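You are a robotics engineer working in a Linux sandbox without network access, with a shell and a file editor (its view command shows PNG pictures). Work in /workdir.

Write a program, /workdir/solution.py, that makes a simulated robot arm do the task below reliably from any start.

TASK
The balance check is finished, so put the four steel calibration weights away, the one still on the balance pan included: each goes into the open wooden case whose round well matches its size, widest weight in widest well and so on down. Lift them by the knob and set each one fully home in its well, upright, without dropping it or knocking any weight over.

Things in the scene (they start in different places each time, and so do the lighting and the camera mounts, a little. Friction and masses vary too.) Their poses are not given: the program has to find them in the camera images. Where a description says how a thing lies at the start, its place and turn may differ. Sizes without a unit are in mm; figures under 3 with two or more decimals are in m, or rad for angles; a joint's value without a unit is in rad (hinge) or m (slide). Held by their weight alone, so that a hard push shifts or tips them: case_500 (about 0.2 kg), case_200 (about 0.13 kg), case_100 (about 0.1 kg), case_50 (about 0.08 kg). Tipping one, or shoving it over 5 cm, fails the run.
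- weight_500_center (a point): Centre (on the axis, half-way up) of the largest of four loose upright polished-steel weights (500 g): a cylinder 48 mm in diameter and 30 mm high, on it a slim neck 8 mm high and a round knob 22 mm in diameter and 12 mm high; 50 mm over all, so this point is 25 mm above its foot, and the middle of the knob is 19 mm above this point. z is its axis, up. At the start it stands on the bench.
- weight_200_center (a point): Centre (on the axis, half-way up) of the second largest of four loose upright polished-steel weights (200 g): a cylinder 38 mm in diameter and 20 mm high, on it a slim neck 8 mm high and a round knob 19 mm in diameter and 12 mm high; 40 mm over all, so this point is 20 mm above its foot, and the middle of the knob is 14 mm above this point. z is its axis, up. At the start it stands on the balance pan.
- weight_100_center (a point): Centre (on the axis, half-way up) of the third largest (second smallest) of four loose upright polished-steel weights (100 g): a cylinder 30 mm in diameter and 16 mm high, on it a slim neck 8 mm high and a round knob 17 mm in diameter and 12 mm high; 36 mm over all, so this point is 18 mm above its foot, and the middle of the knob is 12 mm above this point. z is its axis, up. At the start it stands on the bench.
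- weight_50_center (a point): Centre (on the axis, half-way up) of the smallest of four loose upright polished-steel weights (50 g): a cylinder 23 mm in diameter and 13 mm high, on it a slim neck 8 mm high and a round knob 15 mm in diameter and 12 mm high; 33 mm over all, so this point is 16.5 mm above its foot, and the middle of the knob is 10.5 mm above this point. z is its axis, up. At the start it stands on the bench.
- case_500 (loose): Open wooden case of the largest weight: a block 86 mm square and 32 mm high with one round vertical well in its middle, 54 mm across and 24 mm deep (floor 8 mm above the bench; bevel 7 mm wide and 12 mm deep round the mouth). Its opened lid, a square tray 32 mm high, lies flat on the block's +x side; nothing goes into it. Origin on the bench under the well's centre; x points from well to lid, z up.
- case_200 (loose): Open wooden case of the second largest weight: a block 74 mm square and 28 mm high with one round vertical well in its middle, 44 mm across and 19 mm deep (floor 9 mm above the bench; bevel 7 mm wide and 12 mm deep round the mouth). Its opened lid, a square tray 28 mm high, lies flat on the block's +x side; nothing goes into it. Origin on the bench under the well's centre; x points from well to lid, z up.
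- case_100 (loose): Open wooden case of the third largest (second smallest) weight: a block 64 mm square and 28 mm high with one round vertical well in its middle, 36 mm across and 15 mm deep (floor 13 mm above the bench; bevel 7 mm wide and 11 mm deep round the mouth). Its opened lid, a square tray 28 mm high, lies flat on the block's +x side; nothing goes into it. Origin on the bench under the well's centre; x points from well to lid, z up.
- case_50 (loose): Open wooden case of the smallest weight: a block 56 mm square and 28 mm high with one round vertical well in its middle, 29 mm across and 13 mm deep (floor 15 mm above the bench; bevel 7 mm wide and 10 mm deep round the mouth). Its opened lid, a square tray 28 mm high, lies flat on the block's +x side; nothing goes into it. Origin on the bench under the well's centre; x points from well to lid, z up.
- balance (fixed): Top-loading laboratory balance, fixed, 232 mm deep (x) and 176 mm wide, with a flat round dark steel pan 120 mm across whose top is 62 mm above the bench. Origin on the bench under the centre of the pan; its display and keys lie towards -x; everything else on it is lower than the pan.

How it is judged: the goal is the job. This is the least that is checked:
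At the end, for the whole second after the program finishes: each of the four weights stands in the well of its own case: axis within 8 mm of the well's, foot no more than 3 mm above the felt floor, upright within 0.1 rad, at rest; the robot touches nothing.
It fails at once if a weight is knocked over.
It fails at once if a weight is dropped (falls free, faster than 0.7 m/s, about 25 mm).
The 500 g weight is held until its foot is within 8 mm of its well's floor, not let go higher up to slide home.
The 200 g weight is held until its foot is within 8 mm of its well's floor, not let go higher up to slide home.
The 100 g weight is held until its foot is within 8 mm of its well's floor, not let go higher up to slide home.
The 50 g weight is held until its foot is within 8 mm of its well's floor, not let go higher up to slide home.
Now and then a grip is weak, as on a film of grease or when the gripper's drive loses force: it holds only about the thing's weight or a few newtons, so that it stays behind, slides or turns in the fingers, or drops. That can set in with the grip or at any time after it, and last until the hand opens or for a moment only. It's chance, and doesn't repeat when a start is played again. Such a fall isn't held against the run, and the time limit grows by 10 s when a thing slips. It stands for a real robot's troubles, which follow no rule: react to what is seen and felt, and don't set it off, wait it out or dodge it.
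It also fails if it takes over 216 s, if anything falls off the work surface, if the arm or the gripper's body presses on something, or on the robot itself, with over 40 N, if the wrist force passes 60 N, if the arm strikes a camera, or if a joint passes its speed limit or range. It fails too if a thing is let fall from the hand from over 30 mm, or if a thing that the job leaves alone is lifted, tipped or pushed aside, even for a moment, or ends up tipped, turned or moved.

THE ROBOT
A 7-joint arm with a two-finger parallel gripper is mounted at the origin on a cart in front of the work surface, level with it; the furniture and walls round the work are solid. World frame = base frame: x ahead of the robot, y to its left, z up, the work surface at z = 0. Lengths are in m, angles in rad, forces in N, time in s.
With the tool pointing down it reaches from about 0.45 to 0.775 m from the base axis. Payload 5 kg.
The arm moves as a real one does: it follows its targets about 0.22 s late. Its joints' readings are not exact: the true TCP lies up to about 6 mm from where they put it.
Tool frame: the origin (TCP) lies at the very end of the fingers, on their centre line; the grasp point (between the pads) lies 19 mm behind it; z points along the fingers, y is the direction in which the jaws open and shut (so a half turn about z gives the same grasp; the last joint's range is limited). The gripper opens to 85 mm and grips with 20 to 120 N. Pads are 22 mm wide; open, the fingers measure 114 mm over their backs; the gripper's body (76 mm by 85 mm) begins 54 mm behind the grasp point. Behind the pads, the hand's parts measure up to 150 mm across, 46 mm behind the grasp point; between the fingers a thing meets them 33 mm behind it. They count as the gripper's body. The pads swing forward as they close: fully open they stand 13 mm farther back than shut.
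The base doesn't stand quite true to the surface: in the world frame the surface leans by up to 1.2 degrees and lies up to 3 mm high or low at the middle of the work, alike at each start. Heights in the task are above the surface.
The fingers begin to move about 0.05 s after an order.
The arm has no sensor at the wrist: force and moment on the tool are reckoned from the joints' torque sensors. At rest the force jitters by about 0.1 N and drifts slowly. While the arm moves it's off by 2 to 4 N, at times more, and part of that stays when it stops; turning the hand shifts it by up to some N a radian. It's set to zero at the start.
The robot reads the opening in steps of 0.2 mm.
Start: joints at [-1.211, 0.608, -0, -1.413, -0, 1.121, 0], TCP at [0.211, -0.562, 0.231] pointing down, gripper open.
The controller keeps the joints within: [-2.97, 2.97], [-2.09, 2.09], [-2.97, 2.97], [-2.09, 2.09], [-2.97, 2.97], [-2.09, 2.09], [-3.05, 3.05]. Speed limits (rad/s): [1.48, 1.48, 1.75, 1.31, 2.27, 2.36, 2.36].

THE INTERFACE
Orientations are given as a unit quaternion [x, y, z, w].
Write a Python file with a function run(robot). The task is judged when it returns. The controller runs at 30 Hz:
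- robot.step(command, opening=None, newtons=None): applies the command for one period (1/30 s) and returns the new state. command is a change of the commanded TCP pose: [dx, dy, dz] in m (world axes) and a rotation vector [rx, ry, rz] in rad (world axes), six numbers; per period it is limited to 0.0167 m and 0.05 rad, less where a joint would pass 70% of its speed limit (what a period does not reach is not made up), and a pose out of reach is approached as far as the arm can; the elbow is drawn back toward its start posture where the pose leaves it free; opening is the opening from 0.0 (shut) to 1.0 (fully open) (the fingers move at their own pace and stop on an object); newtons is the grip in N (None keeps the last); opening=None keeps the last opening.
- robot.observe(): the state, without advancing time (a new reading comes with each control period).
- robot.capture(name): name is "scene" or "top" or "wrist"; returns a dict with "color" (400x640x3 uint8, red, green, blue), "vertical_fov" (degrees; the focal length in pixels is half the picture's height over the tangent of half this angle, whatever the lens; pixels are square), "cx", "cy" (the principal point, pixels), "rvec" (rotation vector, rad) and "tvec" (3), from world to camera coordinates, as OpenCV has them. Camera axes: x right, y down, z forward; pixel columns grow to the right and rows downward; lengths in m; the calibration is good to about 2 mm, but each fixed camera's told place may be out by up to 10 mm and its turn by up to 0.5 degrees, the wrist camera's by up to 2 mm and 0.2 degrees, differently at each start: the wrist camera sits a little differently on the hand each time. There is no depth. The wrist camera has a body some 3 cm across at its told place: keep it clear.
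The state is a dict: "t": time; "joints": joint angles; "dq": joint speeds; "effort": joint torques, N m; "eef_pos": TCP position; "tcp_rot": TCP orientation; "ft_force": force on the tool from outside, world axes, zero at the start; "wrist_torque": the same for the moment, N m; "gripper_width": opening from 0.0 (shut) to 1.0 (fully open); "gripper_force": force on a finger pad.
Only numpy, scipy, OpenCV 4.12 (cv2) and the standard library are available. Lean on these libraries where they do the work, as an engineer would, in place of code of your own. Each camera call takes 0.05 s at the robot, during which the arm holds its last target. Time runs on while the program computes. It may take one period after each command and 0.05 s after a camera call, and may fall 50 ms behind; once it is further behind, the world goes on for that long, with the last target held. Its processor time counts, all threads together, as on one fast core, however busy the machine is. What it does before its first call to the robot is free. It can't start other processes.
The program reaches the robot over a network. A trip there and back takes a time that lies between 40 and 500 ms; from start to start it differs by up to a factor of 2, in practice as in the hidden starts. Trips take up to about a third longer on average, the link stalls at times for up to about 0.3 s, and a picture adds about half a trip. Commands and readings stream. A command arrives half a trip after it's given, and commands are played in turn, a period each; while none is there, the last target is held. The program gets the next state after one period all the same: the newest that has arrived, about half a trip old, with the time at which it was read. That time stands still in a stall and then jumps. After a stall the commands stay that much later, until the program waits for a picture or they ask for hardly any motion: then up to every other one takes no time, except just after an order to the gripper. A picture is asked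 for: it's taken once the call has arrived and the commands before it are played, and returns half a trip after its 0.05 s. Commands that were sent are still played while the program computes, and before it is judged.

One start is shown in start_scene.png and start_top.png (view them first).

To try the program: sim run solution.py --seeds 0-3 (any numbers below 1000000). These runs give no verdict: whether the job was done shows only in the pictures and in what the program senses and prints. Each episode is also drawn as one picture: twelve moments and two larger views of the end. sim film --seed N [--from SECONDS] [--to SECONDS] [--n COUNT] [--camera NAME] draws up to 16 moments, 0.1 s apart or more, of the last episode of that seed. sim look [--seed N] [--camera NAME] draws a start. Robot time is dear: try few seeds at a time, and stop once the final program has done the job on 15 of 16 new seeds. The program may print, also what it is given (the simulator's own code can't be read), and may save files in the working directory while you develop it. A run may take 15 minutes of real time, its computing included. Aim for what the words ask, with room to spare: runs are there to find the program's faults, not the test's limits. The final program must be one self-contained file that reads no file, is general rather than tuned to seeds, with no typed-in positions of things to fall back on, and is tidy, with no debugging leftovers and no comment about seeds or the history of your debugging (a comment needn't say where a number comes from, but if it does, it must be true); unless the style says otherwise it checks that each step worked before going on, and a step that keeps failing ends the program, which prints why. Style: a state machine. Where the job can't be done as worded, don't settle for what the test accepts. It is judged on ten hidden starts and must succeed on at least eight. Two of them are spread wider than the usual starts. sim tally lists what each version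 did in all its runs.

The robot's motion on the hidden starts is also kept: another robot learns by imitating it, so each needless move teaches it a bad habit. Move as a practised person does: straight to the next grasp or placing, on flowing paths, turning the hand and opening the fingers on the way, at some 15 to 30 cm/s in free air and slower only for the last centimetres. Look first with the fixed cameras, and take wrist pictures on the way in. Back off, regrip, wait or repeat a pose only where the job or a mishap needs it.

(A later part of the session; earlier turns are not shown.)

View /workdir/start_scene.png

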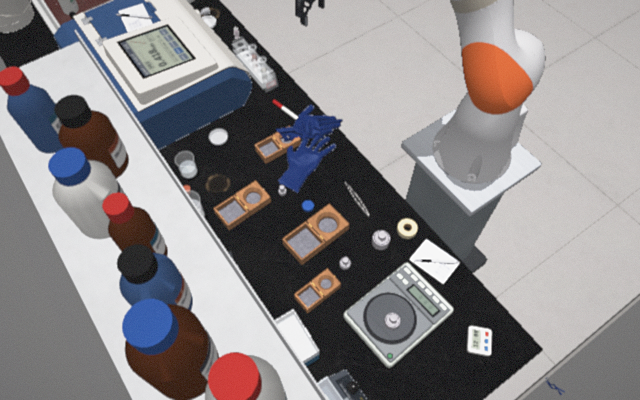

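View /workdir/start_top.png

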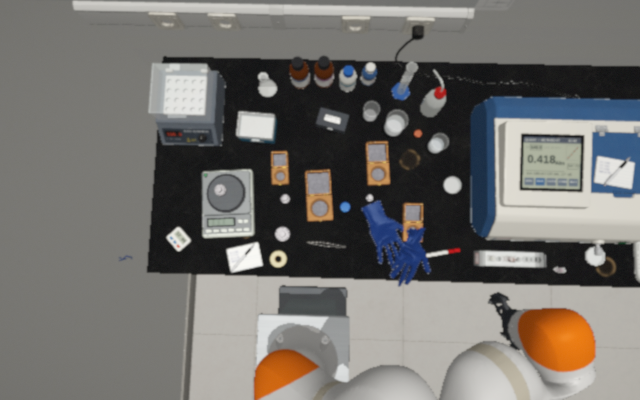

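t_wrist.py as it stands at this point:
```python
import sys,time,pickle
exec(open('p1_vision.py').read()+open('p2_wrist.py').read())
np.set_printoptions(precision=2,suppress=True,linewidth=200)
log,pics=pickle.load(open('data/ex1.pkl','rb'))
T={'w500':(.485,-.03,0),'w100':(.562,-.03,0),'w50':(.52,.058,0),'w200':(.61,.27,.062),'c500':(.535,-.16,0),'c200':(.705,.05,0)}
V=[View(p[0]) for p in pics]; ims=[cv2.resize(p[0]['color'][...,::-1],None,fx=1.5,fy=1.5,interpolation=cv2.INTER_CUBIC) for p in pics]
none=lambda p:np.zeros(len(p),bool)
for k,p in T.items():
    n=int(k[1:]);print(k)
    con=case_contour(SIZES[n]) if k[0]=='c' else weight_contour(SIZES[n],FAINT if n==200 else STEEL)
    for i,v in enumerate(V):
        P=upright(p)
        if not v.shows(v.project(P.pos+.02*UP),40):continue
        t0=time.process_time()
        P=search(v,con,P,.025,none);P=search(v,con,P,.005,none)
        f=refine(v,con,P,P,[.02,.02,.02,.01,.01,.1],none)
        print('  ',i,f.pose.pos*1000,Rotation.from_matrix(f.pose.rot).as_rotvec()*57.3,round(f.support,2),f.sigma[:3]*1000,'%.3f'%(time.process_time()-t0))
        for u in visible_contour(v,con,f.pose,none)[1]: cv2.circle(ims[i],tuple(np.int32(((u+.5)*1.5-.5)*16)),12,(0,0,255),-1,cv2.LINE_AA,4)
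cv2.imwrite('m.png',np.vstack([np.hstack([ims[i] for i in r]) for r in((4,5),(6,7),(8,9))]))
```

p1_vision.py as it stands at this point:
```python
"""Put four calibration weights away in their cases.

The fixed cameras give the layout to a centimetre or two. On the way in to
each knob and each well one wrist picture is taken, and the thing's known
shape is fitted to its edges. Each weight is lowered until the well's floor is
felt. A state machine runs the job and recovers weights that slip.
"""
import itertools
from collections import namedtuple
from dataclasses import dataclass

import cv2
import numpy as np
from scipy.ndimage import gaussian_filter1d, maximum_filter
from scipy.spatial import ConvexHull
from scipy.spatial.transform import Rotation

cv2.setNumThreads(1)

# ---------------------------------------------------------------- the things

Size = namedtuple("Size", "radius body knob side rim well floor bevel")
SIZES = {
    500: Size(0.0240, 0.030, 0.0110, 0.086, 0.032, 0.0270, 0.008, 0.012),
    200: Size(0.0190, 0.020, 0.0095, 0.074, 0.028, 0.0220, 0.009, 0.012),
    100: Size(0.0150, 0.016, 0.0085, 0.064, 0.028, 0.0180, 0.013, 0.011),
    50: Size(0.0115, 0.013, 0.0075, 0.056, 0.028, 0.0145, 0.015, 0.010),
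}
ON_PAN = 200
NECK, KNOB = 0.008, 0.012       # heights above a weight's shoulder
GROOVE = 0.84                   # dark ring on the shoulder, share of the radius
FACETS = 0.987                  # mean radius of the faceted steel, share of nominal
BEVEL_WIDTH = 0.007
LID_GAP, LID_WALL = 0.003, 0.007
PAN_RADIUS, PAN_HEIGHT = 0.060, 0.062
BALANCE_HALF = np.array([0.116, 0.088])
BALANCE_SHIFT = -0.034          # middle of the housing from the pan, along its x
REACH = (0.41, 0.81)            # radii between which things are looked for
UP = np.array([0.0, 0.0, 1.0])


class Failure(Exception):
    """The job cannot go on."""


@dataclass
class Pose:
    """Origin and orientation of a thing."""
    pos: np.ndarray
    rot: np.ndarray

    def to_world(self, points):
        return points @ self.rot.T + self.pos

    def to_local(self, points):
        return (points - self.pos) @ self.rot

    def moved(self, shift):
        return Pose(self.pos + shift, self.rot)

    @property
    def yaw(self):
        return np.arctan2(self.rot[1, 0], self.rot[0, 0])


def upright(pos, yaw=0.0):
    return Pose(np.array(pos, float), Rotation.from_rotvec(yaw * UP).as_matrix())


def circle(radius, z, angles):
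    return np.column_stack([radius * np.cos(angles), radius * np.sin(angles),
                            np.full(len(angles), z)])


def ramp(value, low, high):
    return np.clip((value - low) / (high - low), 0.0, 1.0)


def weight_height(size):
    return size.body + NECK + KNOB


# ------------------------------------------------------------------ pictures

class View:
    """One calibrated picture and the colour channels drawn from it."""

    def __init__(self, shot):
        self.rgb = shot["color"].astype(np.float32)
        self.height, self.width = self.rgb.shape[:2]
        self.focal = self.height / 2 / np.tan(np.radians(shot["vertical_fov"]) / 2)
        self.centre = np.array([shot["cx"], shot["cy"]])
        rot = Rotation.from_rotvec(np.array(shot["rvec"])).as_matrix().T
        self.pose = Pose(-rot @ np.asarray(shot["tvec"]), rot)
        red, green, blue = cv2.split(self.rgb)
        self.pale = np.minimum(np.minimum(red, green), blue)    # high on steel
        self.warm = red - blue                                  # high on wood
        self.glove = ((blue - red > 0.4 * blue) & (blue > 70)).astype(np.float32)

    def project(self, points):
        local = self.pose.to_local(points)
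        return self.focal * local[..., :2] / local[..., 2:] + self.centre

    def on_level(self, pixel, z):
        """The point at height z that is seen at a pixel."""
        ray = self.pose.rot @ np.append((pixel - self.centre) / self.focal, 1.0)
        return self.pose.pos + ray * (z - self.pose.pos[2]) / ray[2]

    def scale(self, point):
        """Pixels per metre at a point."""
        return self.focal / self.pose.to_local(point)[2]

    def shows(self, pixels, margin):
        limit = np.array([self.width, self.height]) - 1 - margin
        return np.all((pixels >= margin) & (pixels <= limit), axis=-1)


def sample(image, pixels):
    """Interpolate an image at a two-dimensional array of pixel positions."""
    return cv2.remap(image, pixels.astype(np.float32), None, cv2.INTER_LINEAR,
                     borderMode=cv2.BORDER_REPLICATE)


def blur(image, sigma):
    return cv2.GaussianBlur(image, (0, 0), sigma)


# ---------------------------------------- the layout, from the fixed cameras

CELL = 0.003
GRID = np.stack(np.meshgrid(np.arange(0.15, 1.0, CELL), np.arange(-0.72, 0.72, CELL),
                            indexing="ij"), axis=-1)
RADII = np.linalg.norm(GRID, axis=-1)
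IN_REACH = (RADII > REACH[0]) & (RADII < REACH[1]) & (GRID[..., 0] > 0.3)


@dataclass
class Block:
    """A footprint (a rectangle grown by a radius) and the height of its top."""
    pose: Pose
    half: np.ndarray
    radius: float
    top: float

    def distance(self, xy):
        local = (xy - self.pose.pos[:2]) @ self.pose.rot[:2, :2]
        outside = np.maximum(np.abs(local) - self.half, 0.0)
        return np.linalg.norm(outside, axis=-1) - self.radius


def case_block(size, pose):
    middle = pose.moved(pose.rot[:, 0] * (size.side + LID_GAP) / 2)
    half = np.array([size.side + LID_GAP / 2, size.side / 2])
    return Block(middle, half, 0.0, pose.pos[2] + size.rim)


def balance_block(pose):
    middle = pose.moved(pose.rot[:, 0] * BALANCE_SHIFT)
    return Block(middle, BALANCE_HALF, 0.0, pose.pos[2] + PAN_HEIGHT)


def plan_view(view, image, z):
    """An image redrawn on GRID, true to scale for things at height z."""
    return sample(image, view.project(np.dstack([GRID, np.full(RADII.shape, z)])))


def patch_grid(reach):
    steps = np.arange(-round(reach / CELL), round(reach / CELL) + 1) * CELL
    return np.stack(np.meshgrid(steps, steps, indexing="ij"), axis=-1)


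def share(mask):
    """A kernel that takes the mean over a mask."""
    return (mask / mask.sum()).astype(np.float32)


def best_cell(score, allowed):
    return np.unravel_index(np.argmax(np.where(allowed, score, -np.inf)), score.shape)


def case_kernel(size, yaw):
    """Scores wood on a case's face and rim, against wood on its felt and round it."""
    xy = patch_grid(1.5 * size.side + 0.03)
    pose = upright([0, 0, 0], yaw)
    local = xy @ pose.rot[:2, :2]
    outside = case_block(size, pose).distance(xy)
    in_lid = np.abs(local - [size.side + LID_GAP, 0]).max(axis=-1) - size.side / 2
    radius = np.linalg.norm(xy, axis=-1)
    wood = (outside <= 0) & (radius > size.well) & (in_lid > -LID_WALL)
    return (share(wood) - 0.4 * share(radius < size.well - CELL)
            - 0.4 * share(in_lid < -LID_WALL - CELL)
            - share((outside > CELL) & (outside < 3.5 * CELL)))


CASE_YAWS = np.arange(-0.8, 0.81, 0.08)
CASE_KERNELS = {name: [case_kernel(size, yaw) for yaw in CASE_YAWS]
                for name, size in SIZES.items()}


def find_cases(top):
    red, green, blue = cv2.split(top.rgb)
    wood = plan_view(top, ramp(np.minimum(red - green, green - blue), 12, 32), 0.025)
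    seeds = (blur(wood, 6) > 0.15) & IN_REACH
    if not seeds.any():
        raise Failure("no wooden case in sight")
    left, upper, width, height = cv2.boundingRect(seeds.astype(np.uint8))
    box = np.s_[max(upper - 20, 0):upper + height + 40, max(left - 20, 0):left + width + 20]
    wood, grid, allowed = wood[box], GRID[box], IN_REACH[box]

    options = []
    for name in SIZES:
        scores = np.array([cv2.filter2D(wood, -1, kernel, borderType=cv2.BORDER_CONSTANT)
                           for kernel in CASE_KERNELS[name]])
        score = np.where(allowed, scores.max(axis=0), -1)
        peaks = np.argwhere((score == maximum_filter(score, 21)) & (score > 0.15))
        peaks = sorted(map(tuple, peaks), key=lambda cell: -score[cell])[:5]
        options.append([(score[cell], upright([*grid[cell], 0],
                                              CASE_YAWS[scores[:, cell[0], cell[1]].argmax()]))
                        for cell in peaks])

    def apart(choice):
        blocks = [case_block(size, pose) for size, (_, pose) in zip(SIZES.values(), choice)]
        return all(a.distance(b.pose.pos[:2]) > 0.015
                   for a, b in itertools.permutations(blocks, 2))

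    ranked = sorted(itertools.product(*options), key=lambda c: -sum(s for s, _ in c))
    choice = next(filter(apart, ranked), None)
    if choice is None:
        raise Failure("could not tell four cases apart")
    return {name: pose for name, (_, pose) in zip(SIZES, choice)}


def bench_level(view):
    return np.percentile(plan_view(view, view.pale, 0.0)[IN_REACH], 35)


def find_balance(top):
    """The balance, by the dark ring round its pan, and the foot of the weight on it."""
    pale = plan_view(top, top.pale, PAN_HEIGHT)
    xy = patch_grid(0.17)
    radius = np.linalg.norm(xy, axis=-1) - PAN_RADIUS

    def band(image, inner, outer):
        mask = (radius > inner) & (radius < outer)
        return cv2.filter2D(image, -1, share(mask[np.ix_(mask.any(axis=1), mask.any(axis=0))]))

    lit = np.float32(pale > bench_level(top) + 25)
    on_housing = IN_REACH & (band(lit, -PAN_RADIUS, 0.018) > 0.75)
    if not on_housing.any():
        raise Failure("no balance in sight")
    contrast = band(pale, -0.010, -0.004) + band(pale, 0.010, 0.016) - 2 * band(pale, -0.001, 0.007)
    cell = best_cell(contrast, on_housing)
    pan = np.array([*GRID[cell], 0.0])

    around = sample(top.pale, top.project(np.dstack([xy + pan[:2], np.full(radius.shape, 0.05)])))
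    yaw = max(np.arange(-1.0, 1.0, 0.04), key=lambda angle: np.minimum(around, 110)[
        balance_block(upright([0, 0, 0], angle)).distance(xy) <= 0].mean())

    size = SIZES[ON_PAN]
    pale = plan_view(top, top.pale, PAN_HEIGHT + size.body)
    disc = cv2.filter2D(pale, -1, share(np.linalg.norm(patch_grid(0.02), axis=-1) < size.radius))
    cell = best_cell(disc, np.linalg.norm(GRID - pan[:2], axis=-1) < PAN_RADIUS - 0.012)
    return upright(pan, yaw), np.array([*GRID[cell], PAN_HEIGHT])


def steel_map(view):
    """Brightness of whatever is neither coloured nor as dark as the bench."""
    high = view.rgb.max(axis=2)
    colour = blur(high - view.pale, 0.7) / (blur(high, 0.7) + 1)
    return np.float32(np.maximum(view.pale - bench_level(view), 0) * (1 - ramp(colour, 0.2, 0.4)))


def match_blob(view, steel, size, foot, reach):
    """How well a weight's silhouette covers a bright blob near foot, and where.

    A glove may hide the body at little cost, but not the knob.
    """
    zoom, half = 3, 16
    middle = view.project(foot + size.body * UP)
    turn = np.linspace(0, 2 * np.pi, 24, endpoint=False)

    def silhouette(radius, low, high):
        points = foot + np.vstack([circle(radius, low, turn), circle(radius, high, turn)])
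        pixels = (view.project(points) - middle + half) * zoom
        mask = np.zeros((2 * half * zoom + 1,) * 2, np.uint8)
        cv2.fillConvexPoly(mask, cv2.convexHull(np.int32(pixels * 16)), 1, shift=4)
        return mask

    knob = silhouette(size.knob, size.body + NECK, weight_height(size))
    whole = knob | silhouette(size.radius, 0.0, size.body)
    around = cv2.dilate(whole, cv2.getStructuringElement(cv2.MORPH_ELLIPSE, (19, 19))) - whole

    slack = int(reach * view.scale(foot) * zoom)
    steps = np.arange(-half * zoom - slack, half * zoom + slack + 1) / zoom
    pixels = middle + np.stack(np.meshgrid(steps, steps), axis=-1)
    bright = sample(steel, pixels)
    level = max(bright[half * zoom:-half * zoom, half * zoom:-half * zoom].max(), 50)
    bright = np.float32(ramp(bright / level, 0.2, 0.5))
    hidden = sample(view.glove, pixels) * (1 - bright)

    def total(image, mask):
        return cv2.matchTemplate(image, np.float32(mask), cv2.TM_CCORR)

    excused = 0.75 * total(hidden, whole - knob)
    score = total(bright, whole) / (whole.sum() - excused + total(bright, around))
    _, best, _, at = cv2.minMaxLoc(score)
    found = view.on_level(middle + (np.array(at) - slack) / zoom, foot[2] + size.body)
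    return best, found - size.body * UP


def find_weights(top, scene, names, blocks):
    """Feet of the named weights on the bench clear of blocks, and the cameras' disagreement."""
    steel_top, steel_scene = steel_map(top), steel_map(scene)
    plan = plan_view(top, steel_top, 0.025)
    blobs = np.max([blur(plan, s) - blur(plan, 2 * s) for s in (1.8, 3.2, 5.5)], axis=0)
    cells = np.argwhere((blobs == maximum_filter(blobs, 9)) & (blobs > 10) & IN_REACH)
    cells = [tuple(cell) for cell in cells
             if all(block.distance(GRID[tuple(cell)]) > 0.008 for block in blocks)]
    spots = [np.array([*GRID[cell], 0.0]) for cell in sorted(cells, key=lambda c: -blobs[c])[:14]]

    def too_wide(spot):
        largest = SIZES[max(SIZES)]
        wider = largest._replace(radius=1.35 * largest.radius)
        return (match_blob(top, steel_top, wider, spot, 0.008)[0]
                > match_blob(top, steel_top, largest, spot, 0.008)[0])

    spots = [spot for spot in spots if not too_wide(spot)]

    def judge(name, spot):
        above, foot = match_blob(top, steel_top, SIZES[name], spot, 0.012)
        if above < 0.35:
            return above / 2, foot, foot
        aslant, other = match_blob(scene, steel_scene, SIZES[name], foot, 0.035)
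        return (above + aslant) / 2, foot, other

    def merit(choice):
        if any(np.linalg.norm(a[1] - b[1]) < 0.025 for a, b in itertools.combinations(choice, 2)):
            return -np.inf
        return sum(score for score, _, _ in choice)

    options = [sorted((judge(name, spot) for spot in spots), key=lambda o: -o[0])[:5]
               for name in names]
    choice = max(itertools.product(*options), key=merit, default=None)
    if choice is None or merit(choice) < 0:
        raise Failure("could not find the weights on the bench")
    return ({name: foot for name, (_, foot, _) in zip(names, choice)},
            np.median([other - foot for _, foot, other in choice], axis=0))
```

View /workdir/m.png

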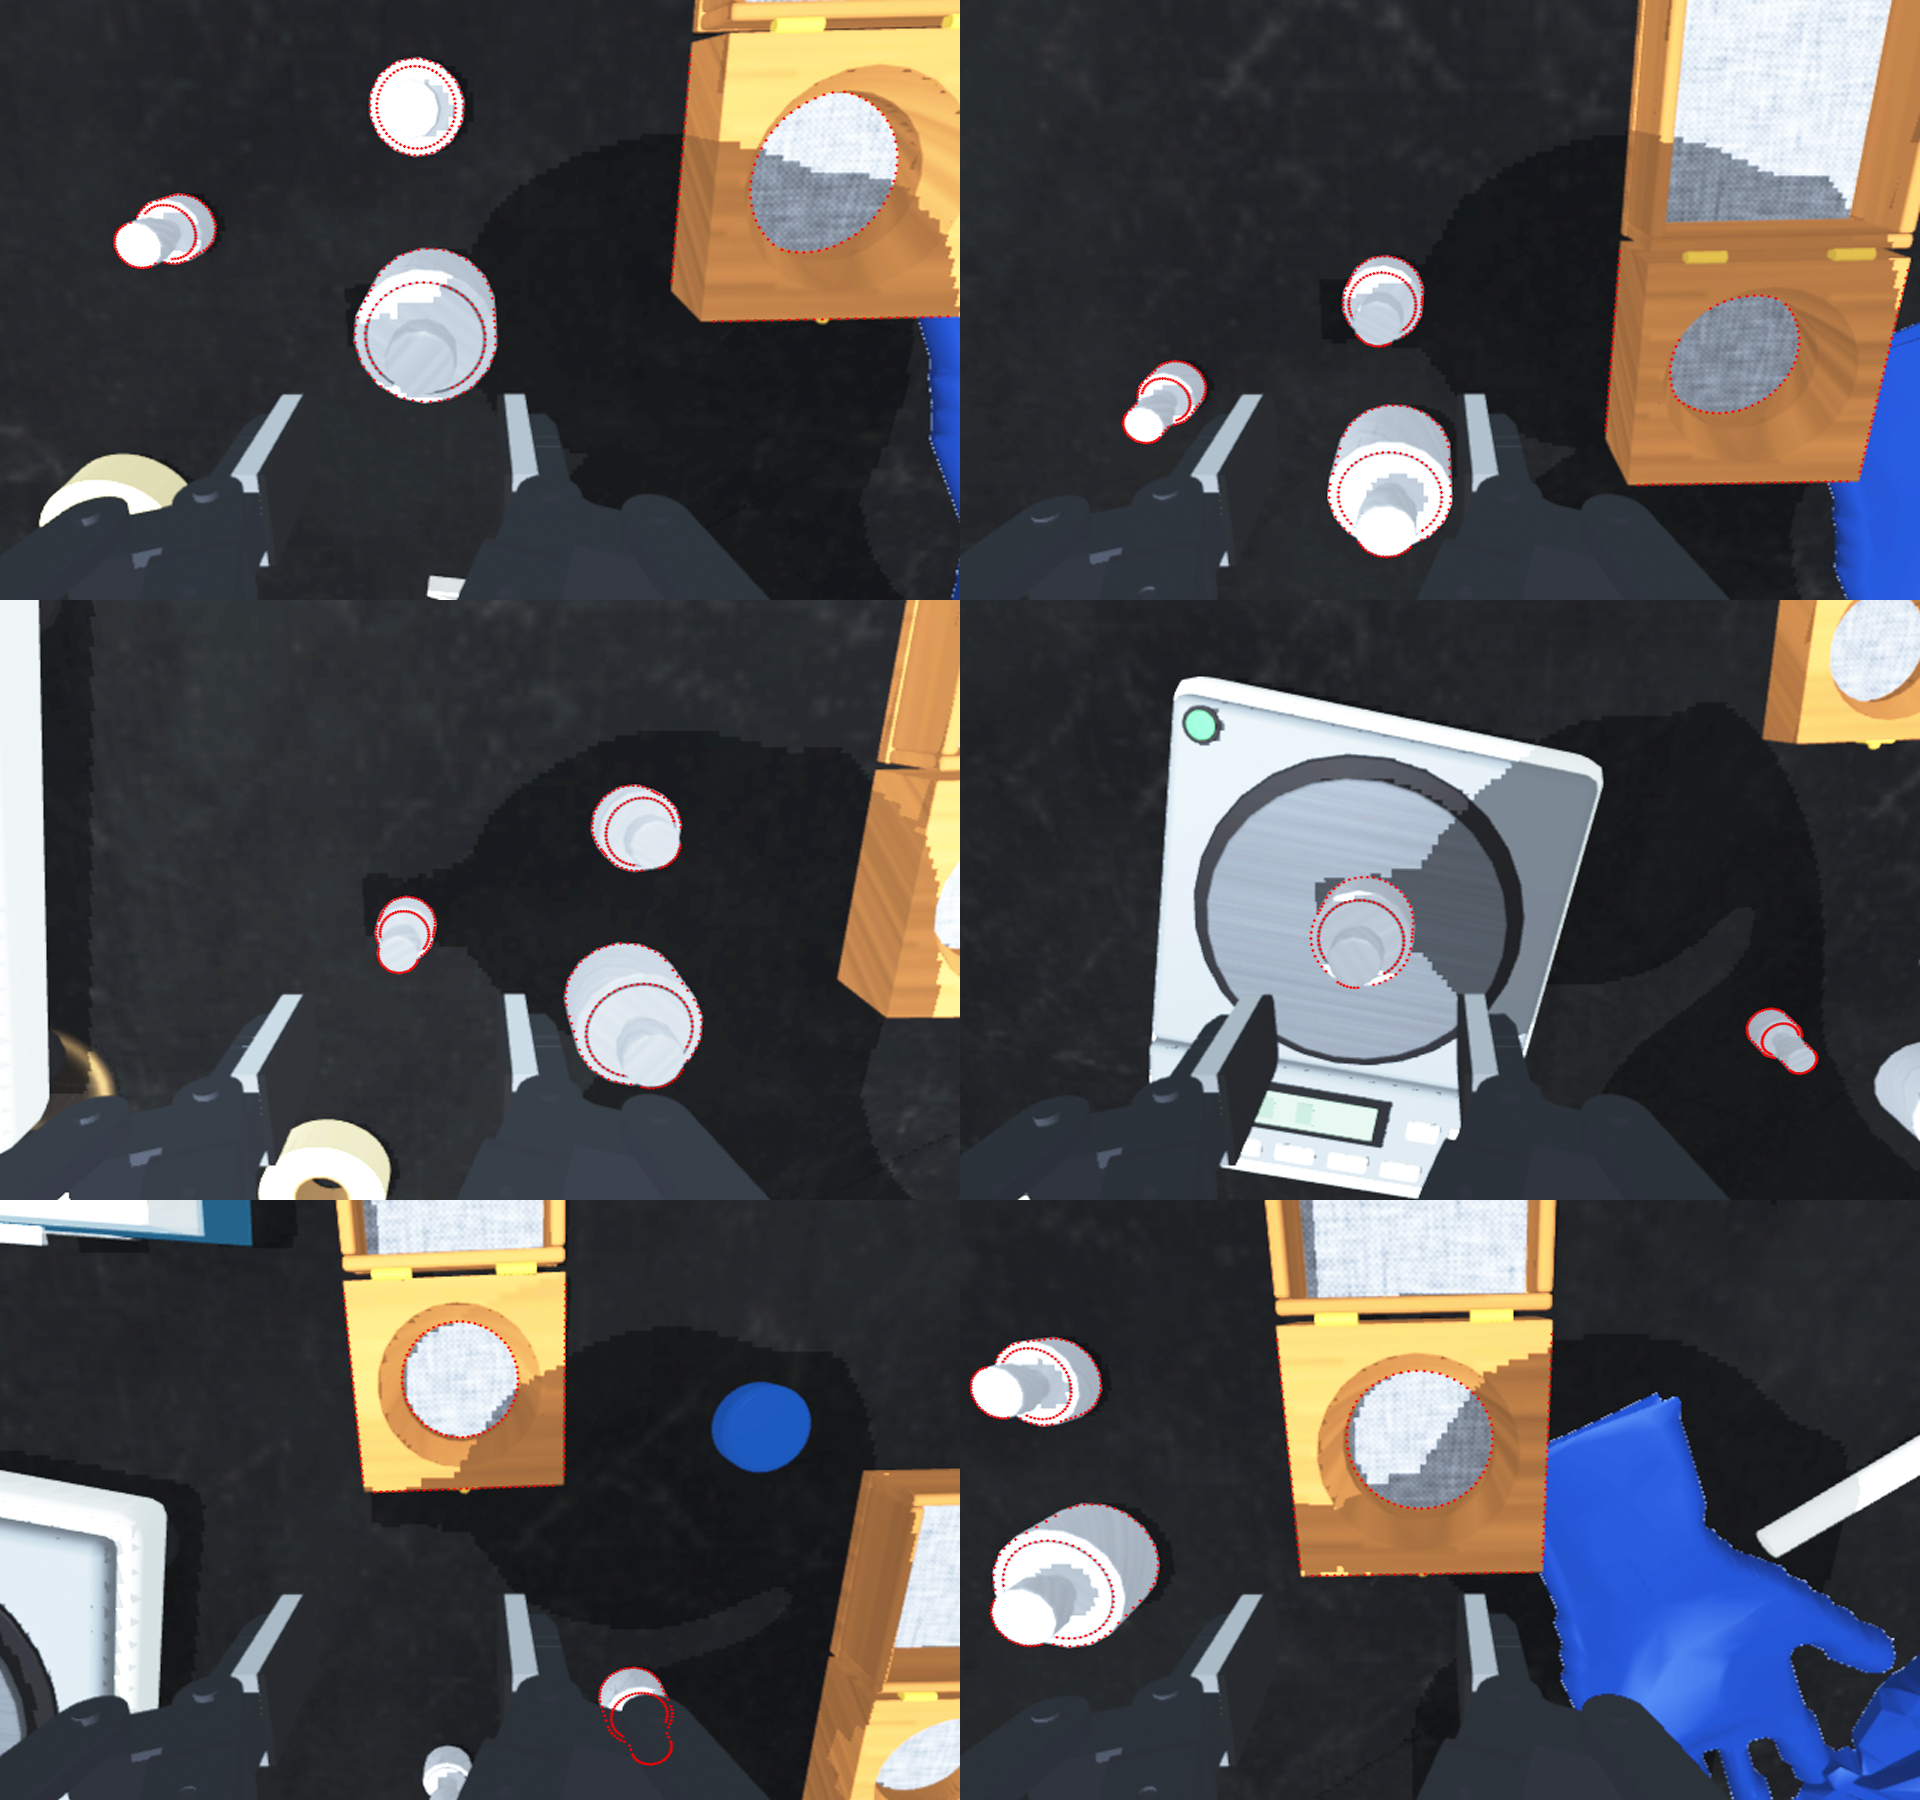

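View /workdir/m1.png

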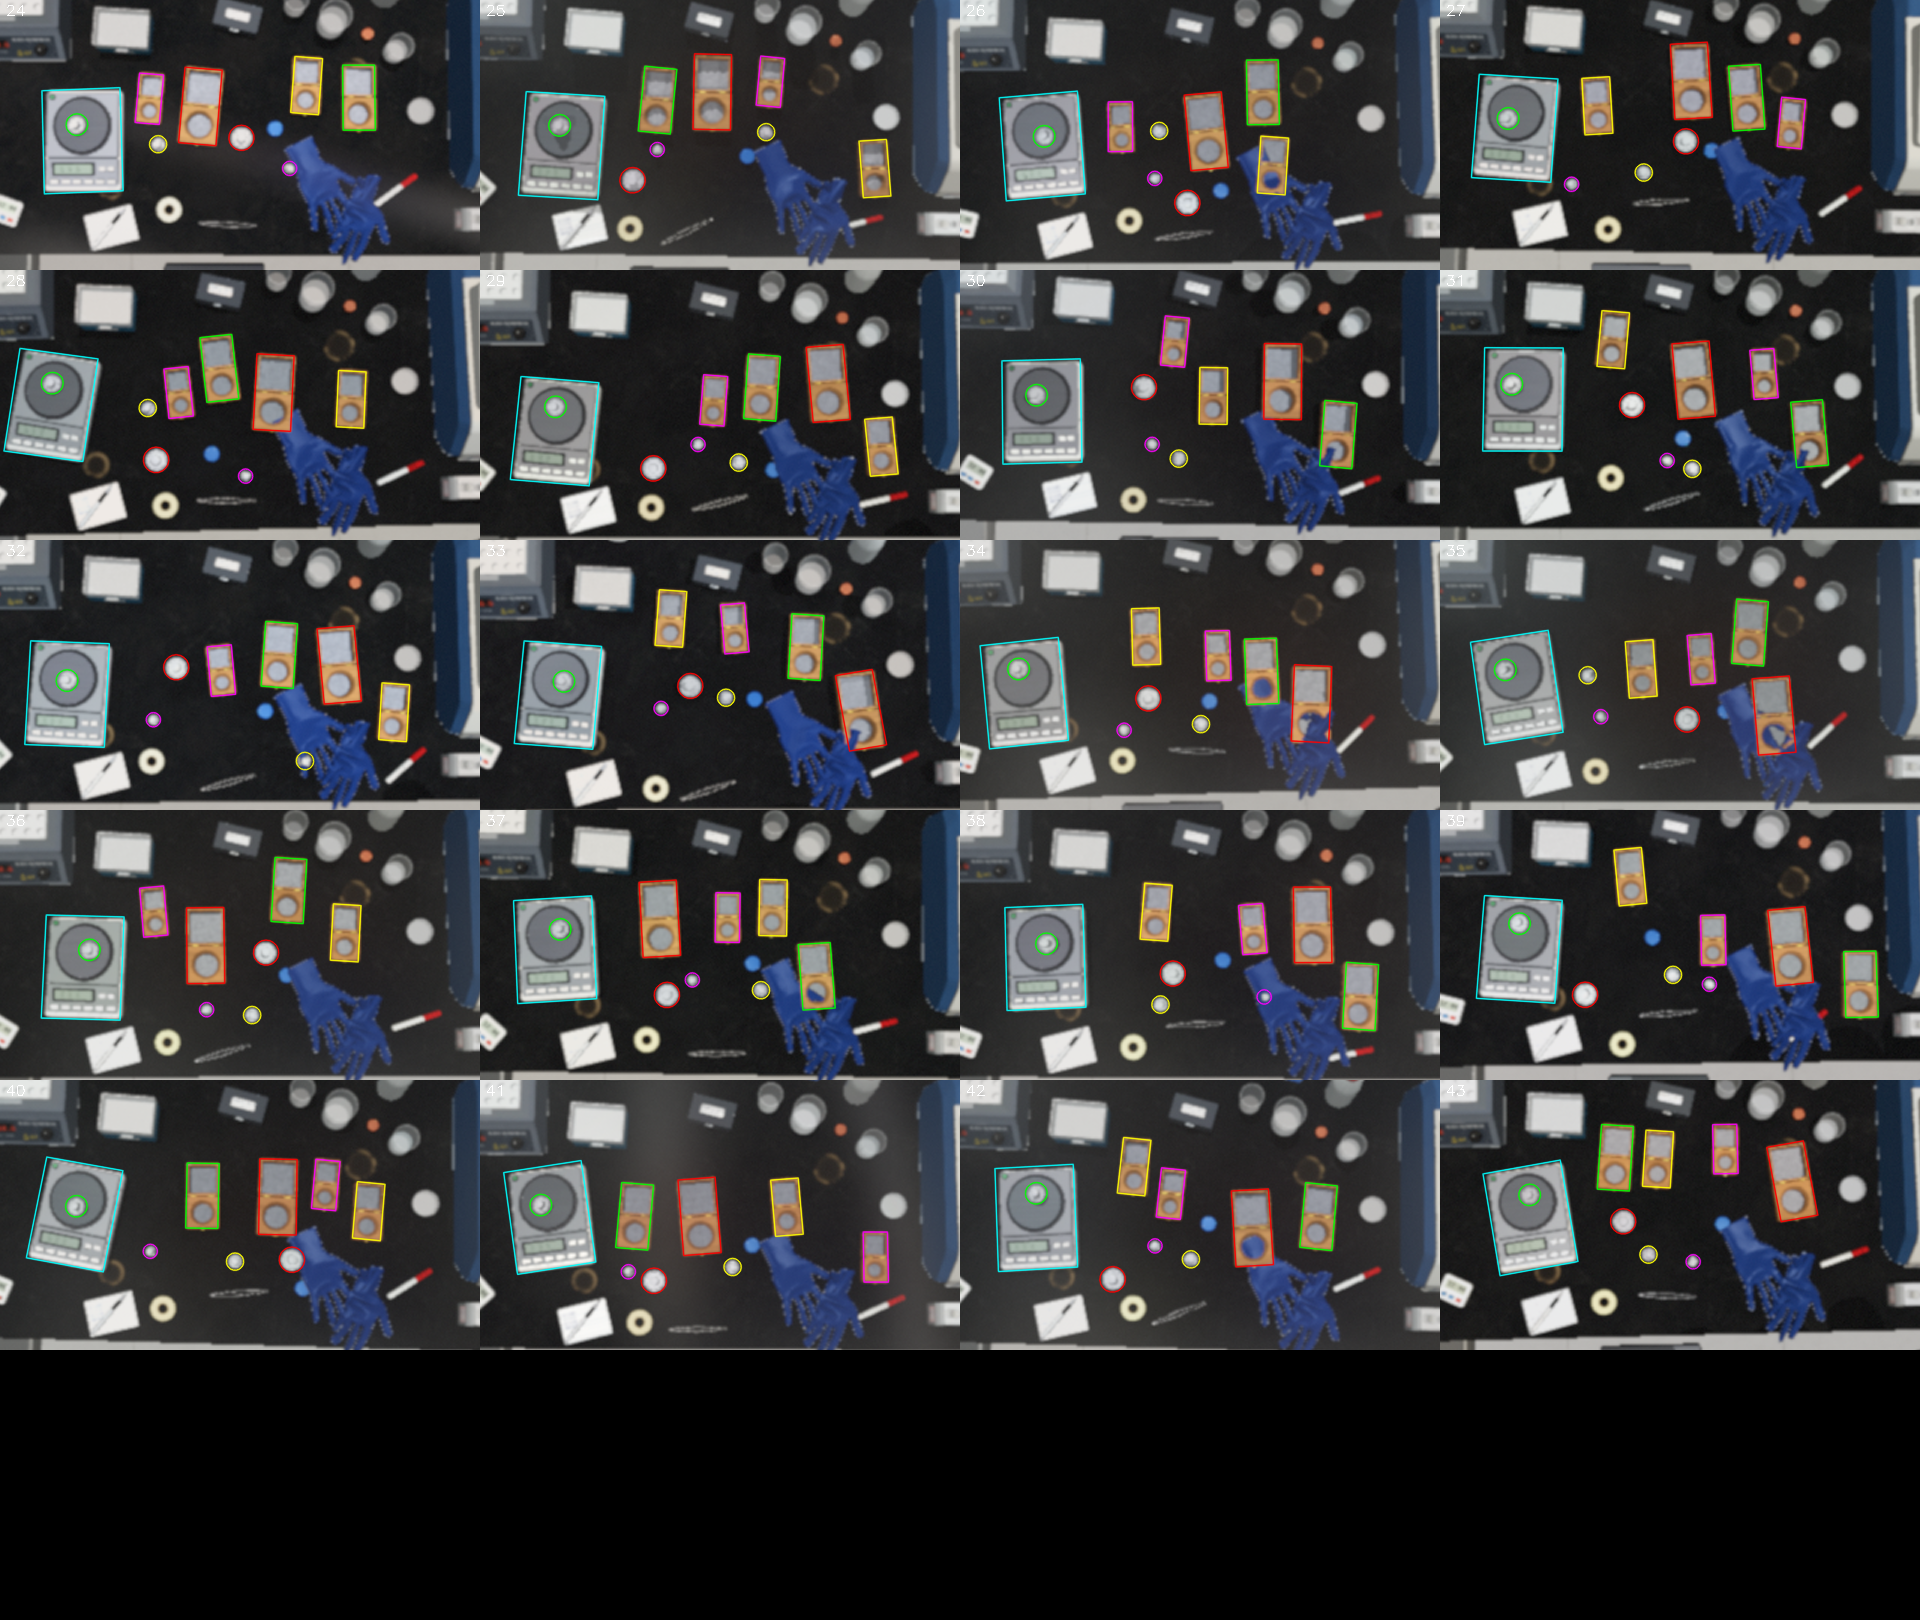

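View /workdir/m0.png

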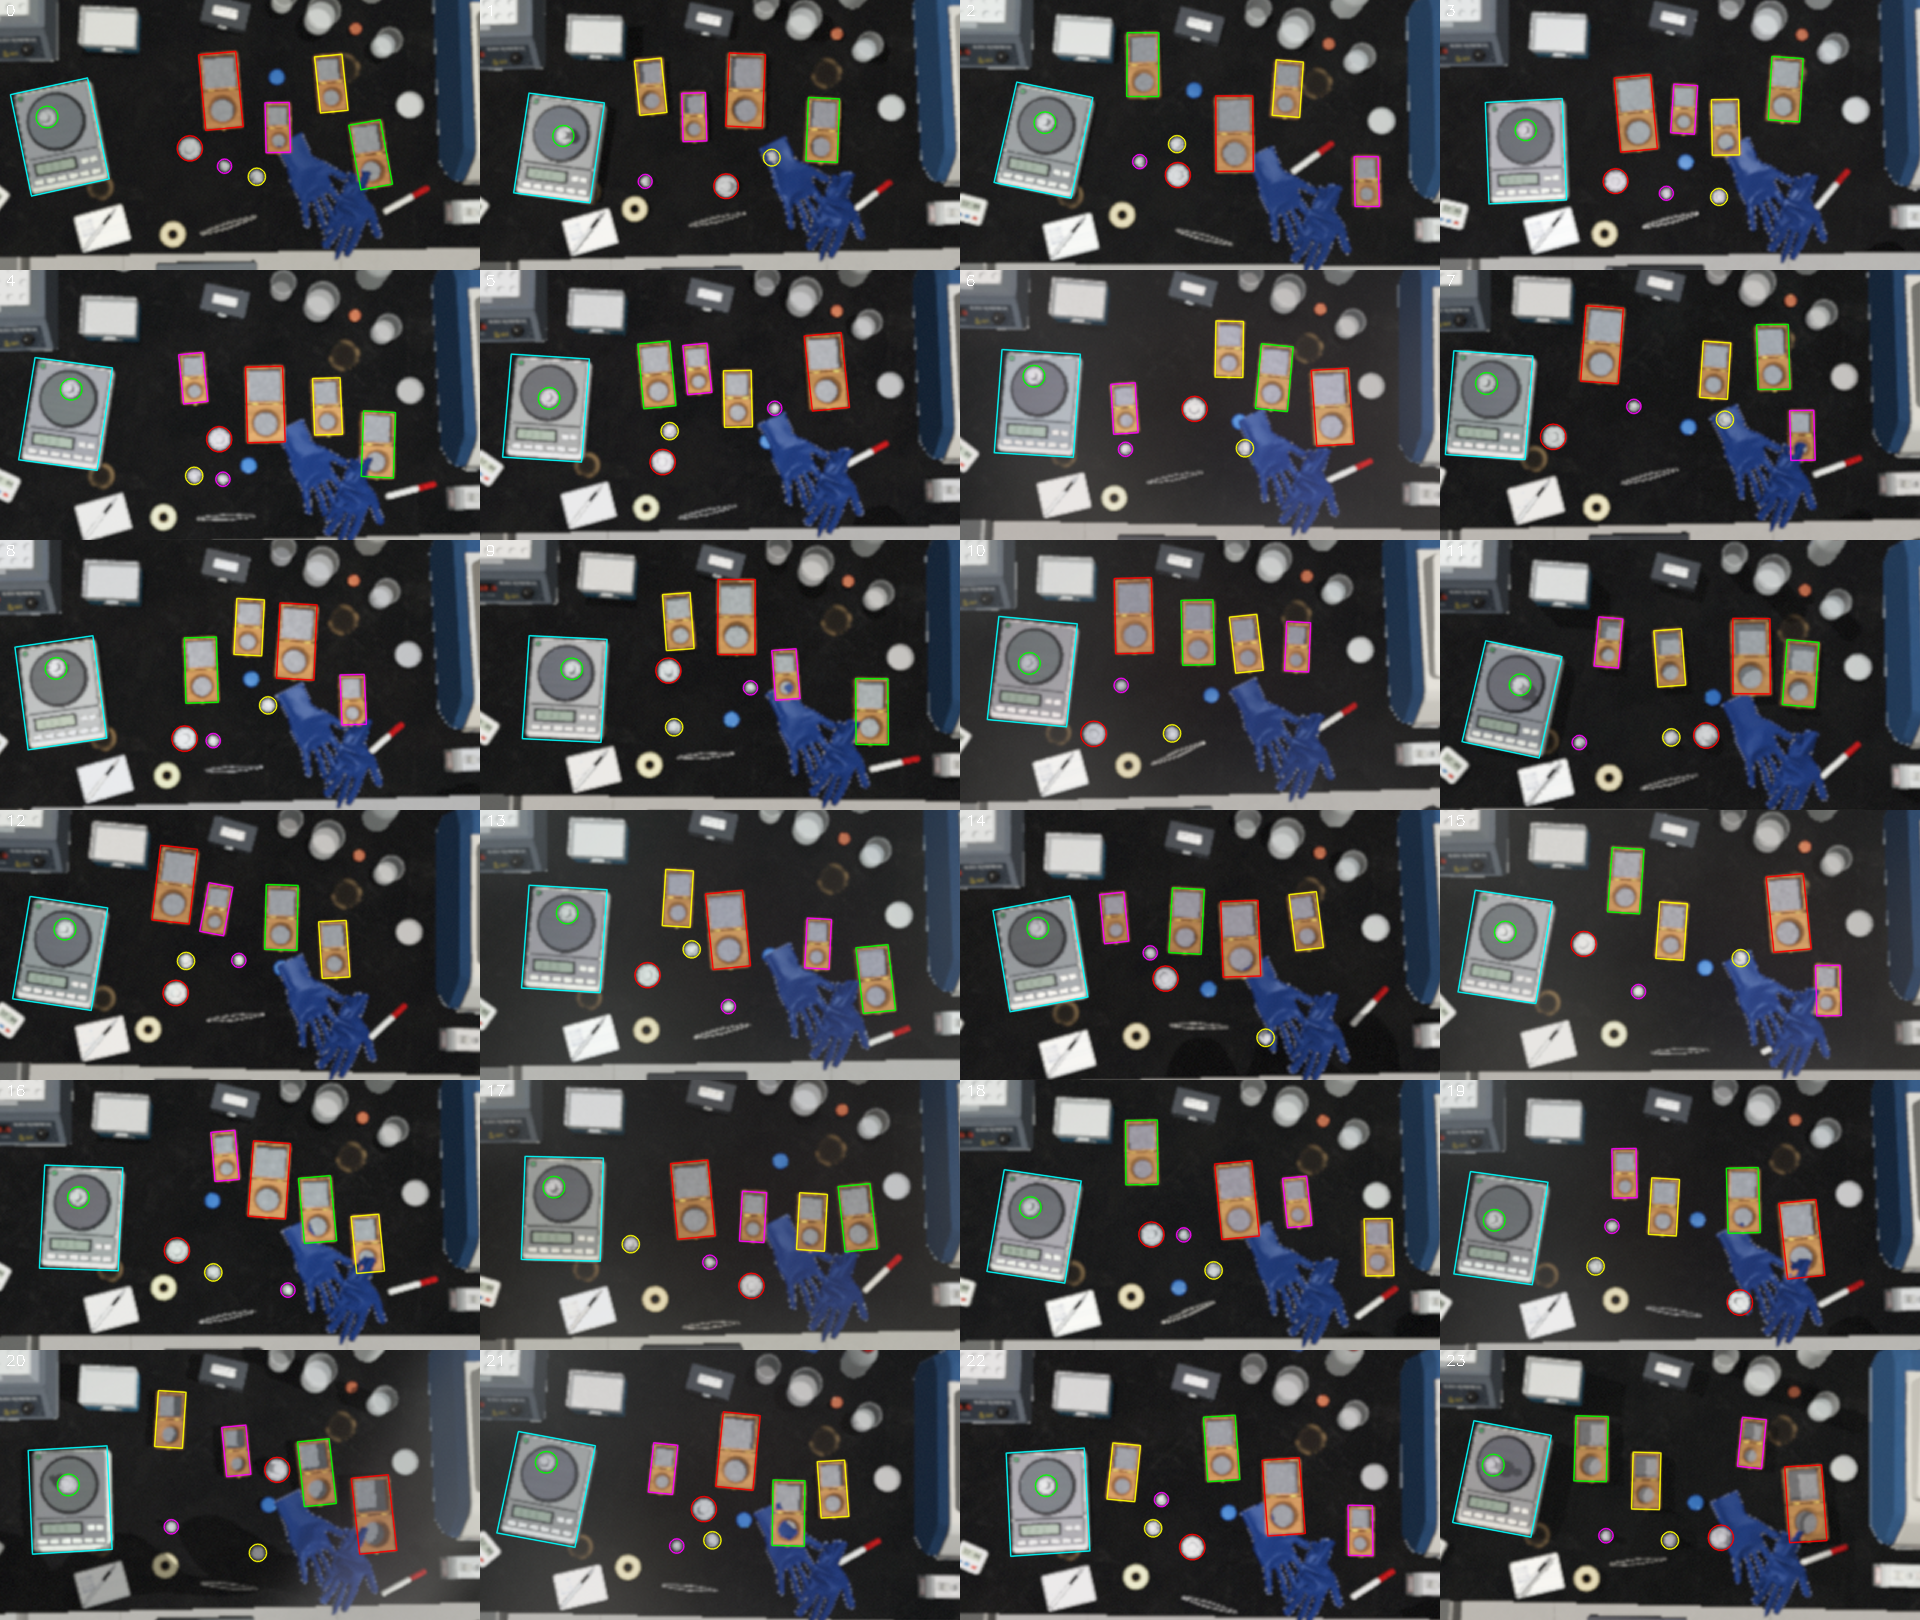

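```bash
cd /workdir; cat > t_cal.py <<'E'
exec(open('t_wrist.py').read().split('for k,p in T')[0])
for k,p in T.items():
    n=int(k[1:]);S=SIZES[n]
    con=case_contour(S) if k[0]=='c' else weight_contour(S,FAINT if n==200 else STEEL)
    F=[]
    for i,v in enumerate(V):
        P=upright(p)
        if not v.shows(v.project(P.pos+.02*UP),40):continue
        P=search(v,con,P,.025,none);P=search(v,con,P,.005,none)
        f=refine(v,con,P,P,[.02,.02,.02,.005,.005,.1],none)
        if f.support>.55 and i not in(7,11) or n==200:F.append((i,v,f))
    h=S.body if k[0]=='w' else .024
    A=np.zeros((3,3));b=np.zeros(3)
    for i,v,f in F:
        d=f.pose.to_world(h*UP)-v.pose.pos;d/=np.linalg.norm(d);M=np.eye(3)-np.outer(d,d);A+=M;b+=M@v.pose.pos
    X=np.linalg.solve(A,b)-h*UP if len(F)>1 else F[0][2].pose.pos
    print(k,X*1000)
    for i,v,f in F:
        P=Pose(v.on_level(v.project(f.pose.to_world(h*UP)),X[2]+h)-h*f.pose.rot[:,2],f.pose.rot)
        pts,pix,ac,kinds,sure=visible_contour(v,con,P,none);o,t,c=find_edges(v,pix,ac,kinds,sure,2)
        L=P.to_local(pts);r=np.hypot(L[:,0],L[:,1])
        G={'ring':kinds==DARK_LINE,'body':(kinds!=DARK_LINE)&~sure,'knob':sure} if k[0]=='w' else {'well':r<S.well+1e-4,'side':abs(L[:,1])>S.side/2-1e-4,'front':L[:,0]<-S.side/2+1e-4}
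        print('  ',i,P.pos*1000,'px/mm %.2f'%(v.scale(X)/1000),{g:round(float((o*t)[m].sum()/(t[m].sum()+1e-9)),2) for g,m in G.items()})
E
python3 t_cal.py
```

```text
w500 [489.35 -32.71   3.47]
   0 [489.3  -32.76   3.47] px/mm 1.31 {'ring': -0.71, 'body': -0.11, 'knob': 0.0}
   1 [489.29 -32.68   3.47] px/mm 1.31 {'ring': -0.73, 'body': -0.13, 'knob': 0.0}
   2 [489.28 -32.93   3.47] px/mm 1.56 {'ring': -0.85, 'body': -0.18, 'knob': 0.0}
   3 [489.29 -32.87   3.47] px/mm 1.61 {'ring': -0.85, 'body': -0.21, 'knob': 0.0}
   4 [489.29 -33.05   3.47] px/mm 1.76 {'ring': -0.94, 'body': -0.26, 'knob': 0.0}
   5 [489.14 -32.46   3.47] px/mm 1.55 {'ring': -0.87, 'body': -0.21, 'knob': -1.0}
   6 [488.87 -32.27   3.47] px/mm 1.59 {'ring': -0.93, 'body': -0.41, 'knob': -1.42}
   9 [489.8  -32.64   3.47] px/mm 1.61 {'ring': -0.89, 'body': -0.15, 'knob': -0.96}
   10 [490.55 -33.29   3.47] px/mm 1.64 {'ring': -0.92, 'body': -0.2, 'knob': 0.0}
w100 [562.11 -30.48   3.32]
   0 [562.07 -30.46   3.32] px/mm 1.41 {'ring': -0.5, 'body': -0.27, 'knob': 0.0}
   1 [562.07 -30.44   3.32] px/mm 1.42 {'ring': -0.51, 'body': -0.18, 'knob': 0.0}
   2 [562.06 -30.71   3.32] px/mm 1.71 {'ring': -0.7, 'body': -0.1, 'knob': 0.0}
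   3 [562.06 -30.65   3.32] px/mm 1.77 {'ring': -0.74, 'body': -0.1, 'knob': 0.0}
   4 [562.12 -30.85   3.32] px/mm 1.95 {'ring': -0.8, 'body': -0.17, 'knob': 0.0}
   5 [562.04 -30.29   3.32] px/mm 1.70 {'ring': -0.68, 'body': -0.38, 'knob': -1.05}
   6 [561.55 -30.15   3.32] px/mm 1.74 {'ring': -0.72, 'body': -0.39, 'knob': -1.28}
   9 [562.87 -30.31   3.32] px/mm 1.77 {'ring': -0.7, 'body': -0.4, 'knob': -0.94}
w50 [521.24  55.94   3.02]
   0 [521.29  55.88   3.02] px/mm 1.35 {'ring': -0.58, 'body': -0.46, 'knob': -0.66}
   1 [521.27  55.98   3.02] px/mm 1.35 {'ring': -0.56, 'body': -0.44, 'knob': -0.64}
   2 [521.29  55.76   3.02] px/mm 1.62 {'ring': -0.57, 'body': -0.43, 'knob': -0.73}
   3 [521.32  55.81   3.02] px/mm 1.67 {'ring': -0.66, 'body': -0.47, 'knob': -0.81}
   4 [521.34  55.65   3.02] px/mm 1.84 {'ring': -0.67, 'body': -0.54, 'knob': -0.9}
   5 [521.16  56.33   3.02] px/mm 1.61 {'ring': -0.51, 'body': -0.49, 'knob': -0.71}
   6 [520.84  56.14   3.02] px/mm 1.65 {'ring': -0.54, 'body': -0.43, 'knob': -0.91}
w200 [600.92 263.63  59.09]
   7 [600.92 263.63  59.09] px/mm 1.65 {'ring': -0.16, 'body': 0.35, 'knob': -1.16}
c500 [ 540.68 -164.55    4.24]
   0 [ 540.49 -164.36    4.24] px/mm 1.38 {'well': 0.18, 'side': 0.06, 'front': 0.22}
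   1 [ 540.53 -164.26    4.24] px/mm 1.39 {'well': 0.16, 'side': 0.07, 'front': 0.24}
   2 [ 540.54 -164.66    4.24] px/mm 1.67 {'well': 0.11, 'side': 0.29, 'front': 0.35}
   3 [ 540.5  -164.58    4.24] px/mm 1.72 {'well': 0.12, 'side': 0.16, 'front': 0.24}
   4 [ 540.46 -164.79    4.24] px/mm 1.90 {'well': 0.09, 'side': 0.19, 'front': 0.24}
   5 [ 540.38 -164.15    4.24] px/mm 1.66 {'well': 0.09, 'side': 0.11, 'front': 0.14}
   9 [ 541.17 -164.51    4.25] px/mm 1.73 {'well': 0.25, 'side': 0.51, 'front': 0.59}
   10 [ 541.75 -165.01    4.24] px/mm 1.63 {'well': 0.36, 'side': 0.68, 'front': 0.52}
c200 [709.25  49.64   4.15]
   8 [709.25  49.64   4.15] px/mm 1.69 {'well': 0.64, 'side': 0.16, 'front': 0.11}
```

```bash
cd /workdir; sed -i 's/^GROOVE = 0.84 /GROOVE = 0.817/' p1_vision.py; python3 - <<'E'
s=open('t_cal.py').read()
s=s.replace("{'ring':kinds==DARK_LINE,'body':(kinds!=DARK_LINE)&~sure,'knob':sure}","{'ring':kinds==DARK_LINE,'foot':L[:,2]<1e-4,'side':(L[:,2]>1e-4)&(L[:,2]<S.body-1e-4),'sh':(kinds!=DARK_LINE)&(abs(L[:,2]-S.body)<1e-4),'kside':sure&(L[:,2]<S.body+.0195),'ktop':L[:,2]>S.body+.0195}")
open('t_cal.py','w').write(s)
E
python3 t_cal.py | grep -v well
```

```text
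w500 [489.33 -32.68   3.33]
   0 [489.11 -32.74   3.33] px/mm 1.31 {'ring': 0.1, 'foot': -0.01, 'side': 0.24, 'sh': -0.19, 'kside': 0.0, 'ktop': 0.0}
   1 [489.12 -32.66   3.33] px/mm 1.31 {'ring': 0.09, 'foot': 0.02, 'side': 0.05, 'sh': -0.2, 'kside': 0.0, 'ktop': 0.0}
   2 [489.16 -32.94   3.33] px/mm 1.56 {'ring': 0.08, 'foot': -0.04, 'side': 0.23, 'sh': -0.28, 'kside': 0.0, 'ktop': 0.0}
   3 [489.15 -32.88   3.33] px/mm 1.61 {'ring': 0.11, 'foot': -0.06, 'side': 0.22, 'sh': -0.31, 'kside': 0.0, 'ktop': 0.0}
   4 [489.18 -33.06   3.33] px/mm 1.76 {'ring': 0.09, 'foot': -0.13, 'side': 0.27, 'sh': -0.36, 'kside': 0.0, 'ktop': 0.0}
   5 [489.   -32.43   3.33] px/mm 1.55 {'ring': 0.01, 'foot': -0.42, 'side': 0.36, 'sh': -0.13, 'kside': 0.0, 'ktop': -0.81}
   6 [488.82 -32.3    3.33] px/mm 1.59 {'ring': -0.07, 'foot': -0.69, 'side': 0.43, 'sh': -0.39, 'kside': 0.0, 'ktop': -1.19}
   9 [489.73 -32.54   3.33] px/mm 1.61 {'ring': 0.02, 'foot': -0.42, 'side': 0.72, 'sh': -0.14, 'kside': 0.0, 'ktop': -0.77}
   10 [490.43 -33.09   3.33] px/mm 1.64 {'ring': 0.13, 'foot': -0.06, 'side': 0.35, 'sh': -0.37, 'kside': 0.0, 'ktop': 0.0}
w100 [562.13 -30.46   3.09]
   0 [562.07 -30.41   3.09] px/mm 1.41 {'ring': 0.04, 'foot': -0.41, 'side': -0.0, 'sh': -0.22, 'kside': 0.0, 'ktop': 0.0}
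   1 [562.08 -30.38   3.09] px/mm 1.42 {'ring': 0.04, 'foot': -0.18, 'side': 0.0, 'sh': -0.15, 'kside': 0.0, 'ktop': 0.0}
   2 [562.08 -30.71   3.09] px/mm 1.71 {'ring': -0.08, 'foot': -0.08, 'side': 0.0, 'sh': -0.07, 'kside': 0.0, 'ktop': 0.0}
   3 [562.11 -30.65   3.09] px/mm 1.77 {'ring': -0.04, 'foot': -0.08, 'side': 0.0, 'sh': -0.07, 'kside': 0.0, 'ktop': 0.0}
   4 [562.12 -30.84   3.09] px/mm 1.95 {'ring': 0.01, 'foot': -0.14, 'side': 0.0, 'sh': -0.13, 'kside': 0.0, 'ktop': 0.0}
   5 [562.04 -30.3    3.09] px/mm 1.70 {'ring': -0.14, 'foot': -0.57, 'side': -0.13, 'sh': -0.29, 'kside': 0.0, 'ktop': -0.77}
   6 [561.56 -30.14   3.09] px/mm 1.74 {'ring': -0.14, 'foot': -0.67, 'side': 0.23, 'sh': -0.38, 'kside': 0.0, 'ktop': -1.02}
   9 [562.85 -30.24   3.09] px/mm 1.77 {'ring': -0.12, 'foot': -0.61, 'side': 0.15, 'sh': -0.37, 'kside': 0.0, 'ktop': -0.72}
w50 [521.24  55.95   2.84]
   0 [521.29  55.91   2.84] px/mm 1.35 {'ring': -0.23, 'foot': -0.54, 'side': -0.4, 'sh': -0.36, 'kside': 0.0, 'ktop': -0.58}
   1 [521.27  55.98   2.84] px/mm 1.35 {'ring': -0.25, 'foot': -0.54, 'side': -0.4, 'sh': -0.32, 'kside': 0.0, 'ktop': -0.54}
   2 [521.28  55.78   2.84] px/mm 1.62 {'ring': -0.21, 'foot': -0.58, 'side': -0.17, 'sh': -0.34, 'kside': 0.0, 'ktop': -0.61}
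   3 [521.3   55.83   2.84] px/mm 1.67 {'ring': -0.26, 'foot': -0.63, 'side': -0.19, 'sh': -0.38, 'kside': 0.0, 'ktop': -0.67}
   4 [521.32  55.66   2.84] px/mm 1.84 {'ring': -0.23, 'foot': -0.74, 'side': -0.14, 'sh': -0.5, 'kside': -0.2, 'ktop': -0.79}
   5 [521.14  56.35   2.84] px/mm 1.61 {'ring': -0.23, 'foot': -0.71, 'side': -0.08, 'sh': -0.43, 'kside': -0.17, 'ktop': -0.69}
   6 [520.89  56.13   2.84] px/mm 1.65 {'ring': -0.16, 'foot': -0.76, 'side': 0.12, 'sh': -0.32, 'kside': 0.0, 'ktop': -0.72}
w200 [602.35 263.19  62.49]
   7 [602.35 263.19  62.49] px/mm 1.67 {'ring': 0.14, 'foot': -0.27, 'side': 0.2, 'sh': -0.42, 'kside': 0.0, 'ktop': -1.4}
c500 [ 540.68 -164.55    4.24]
c200 [709.25  49.64   4.15]
```

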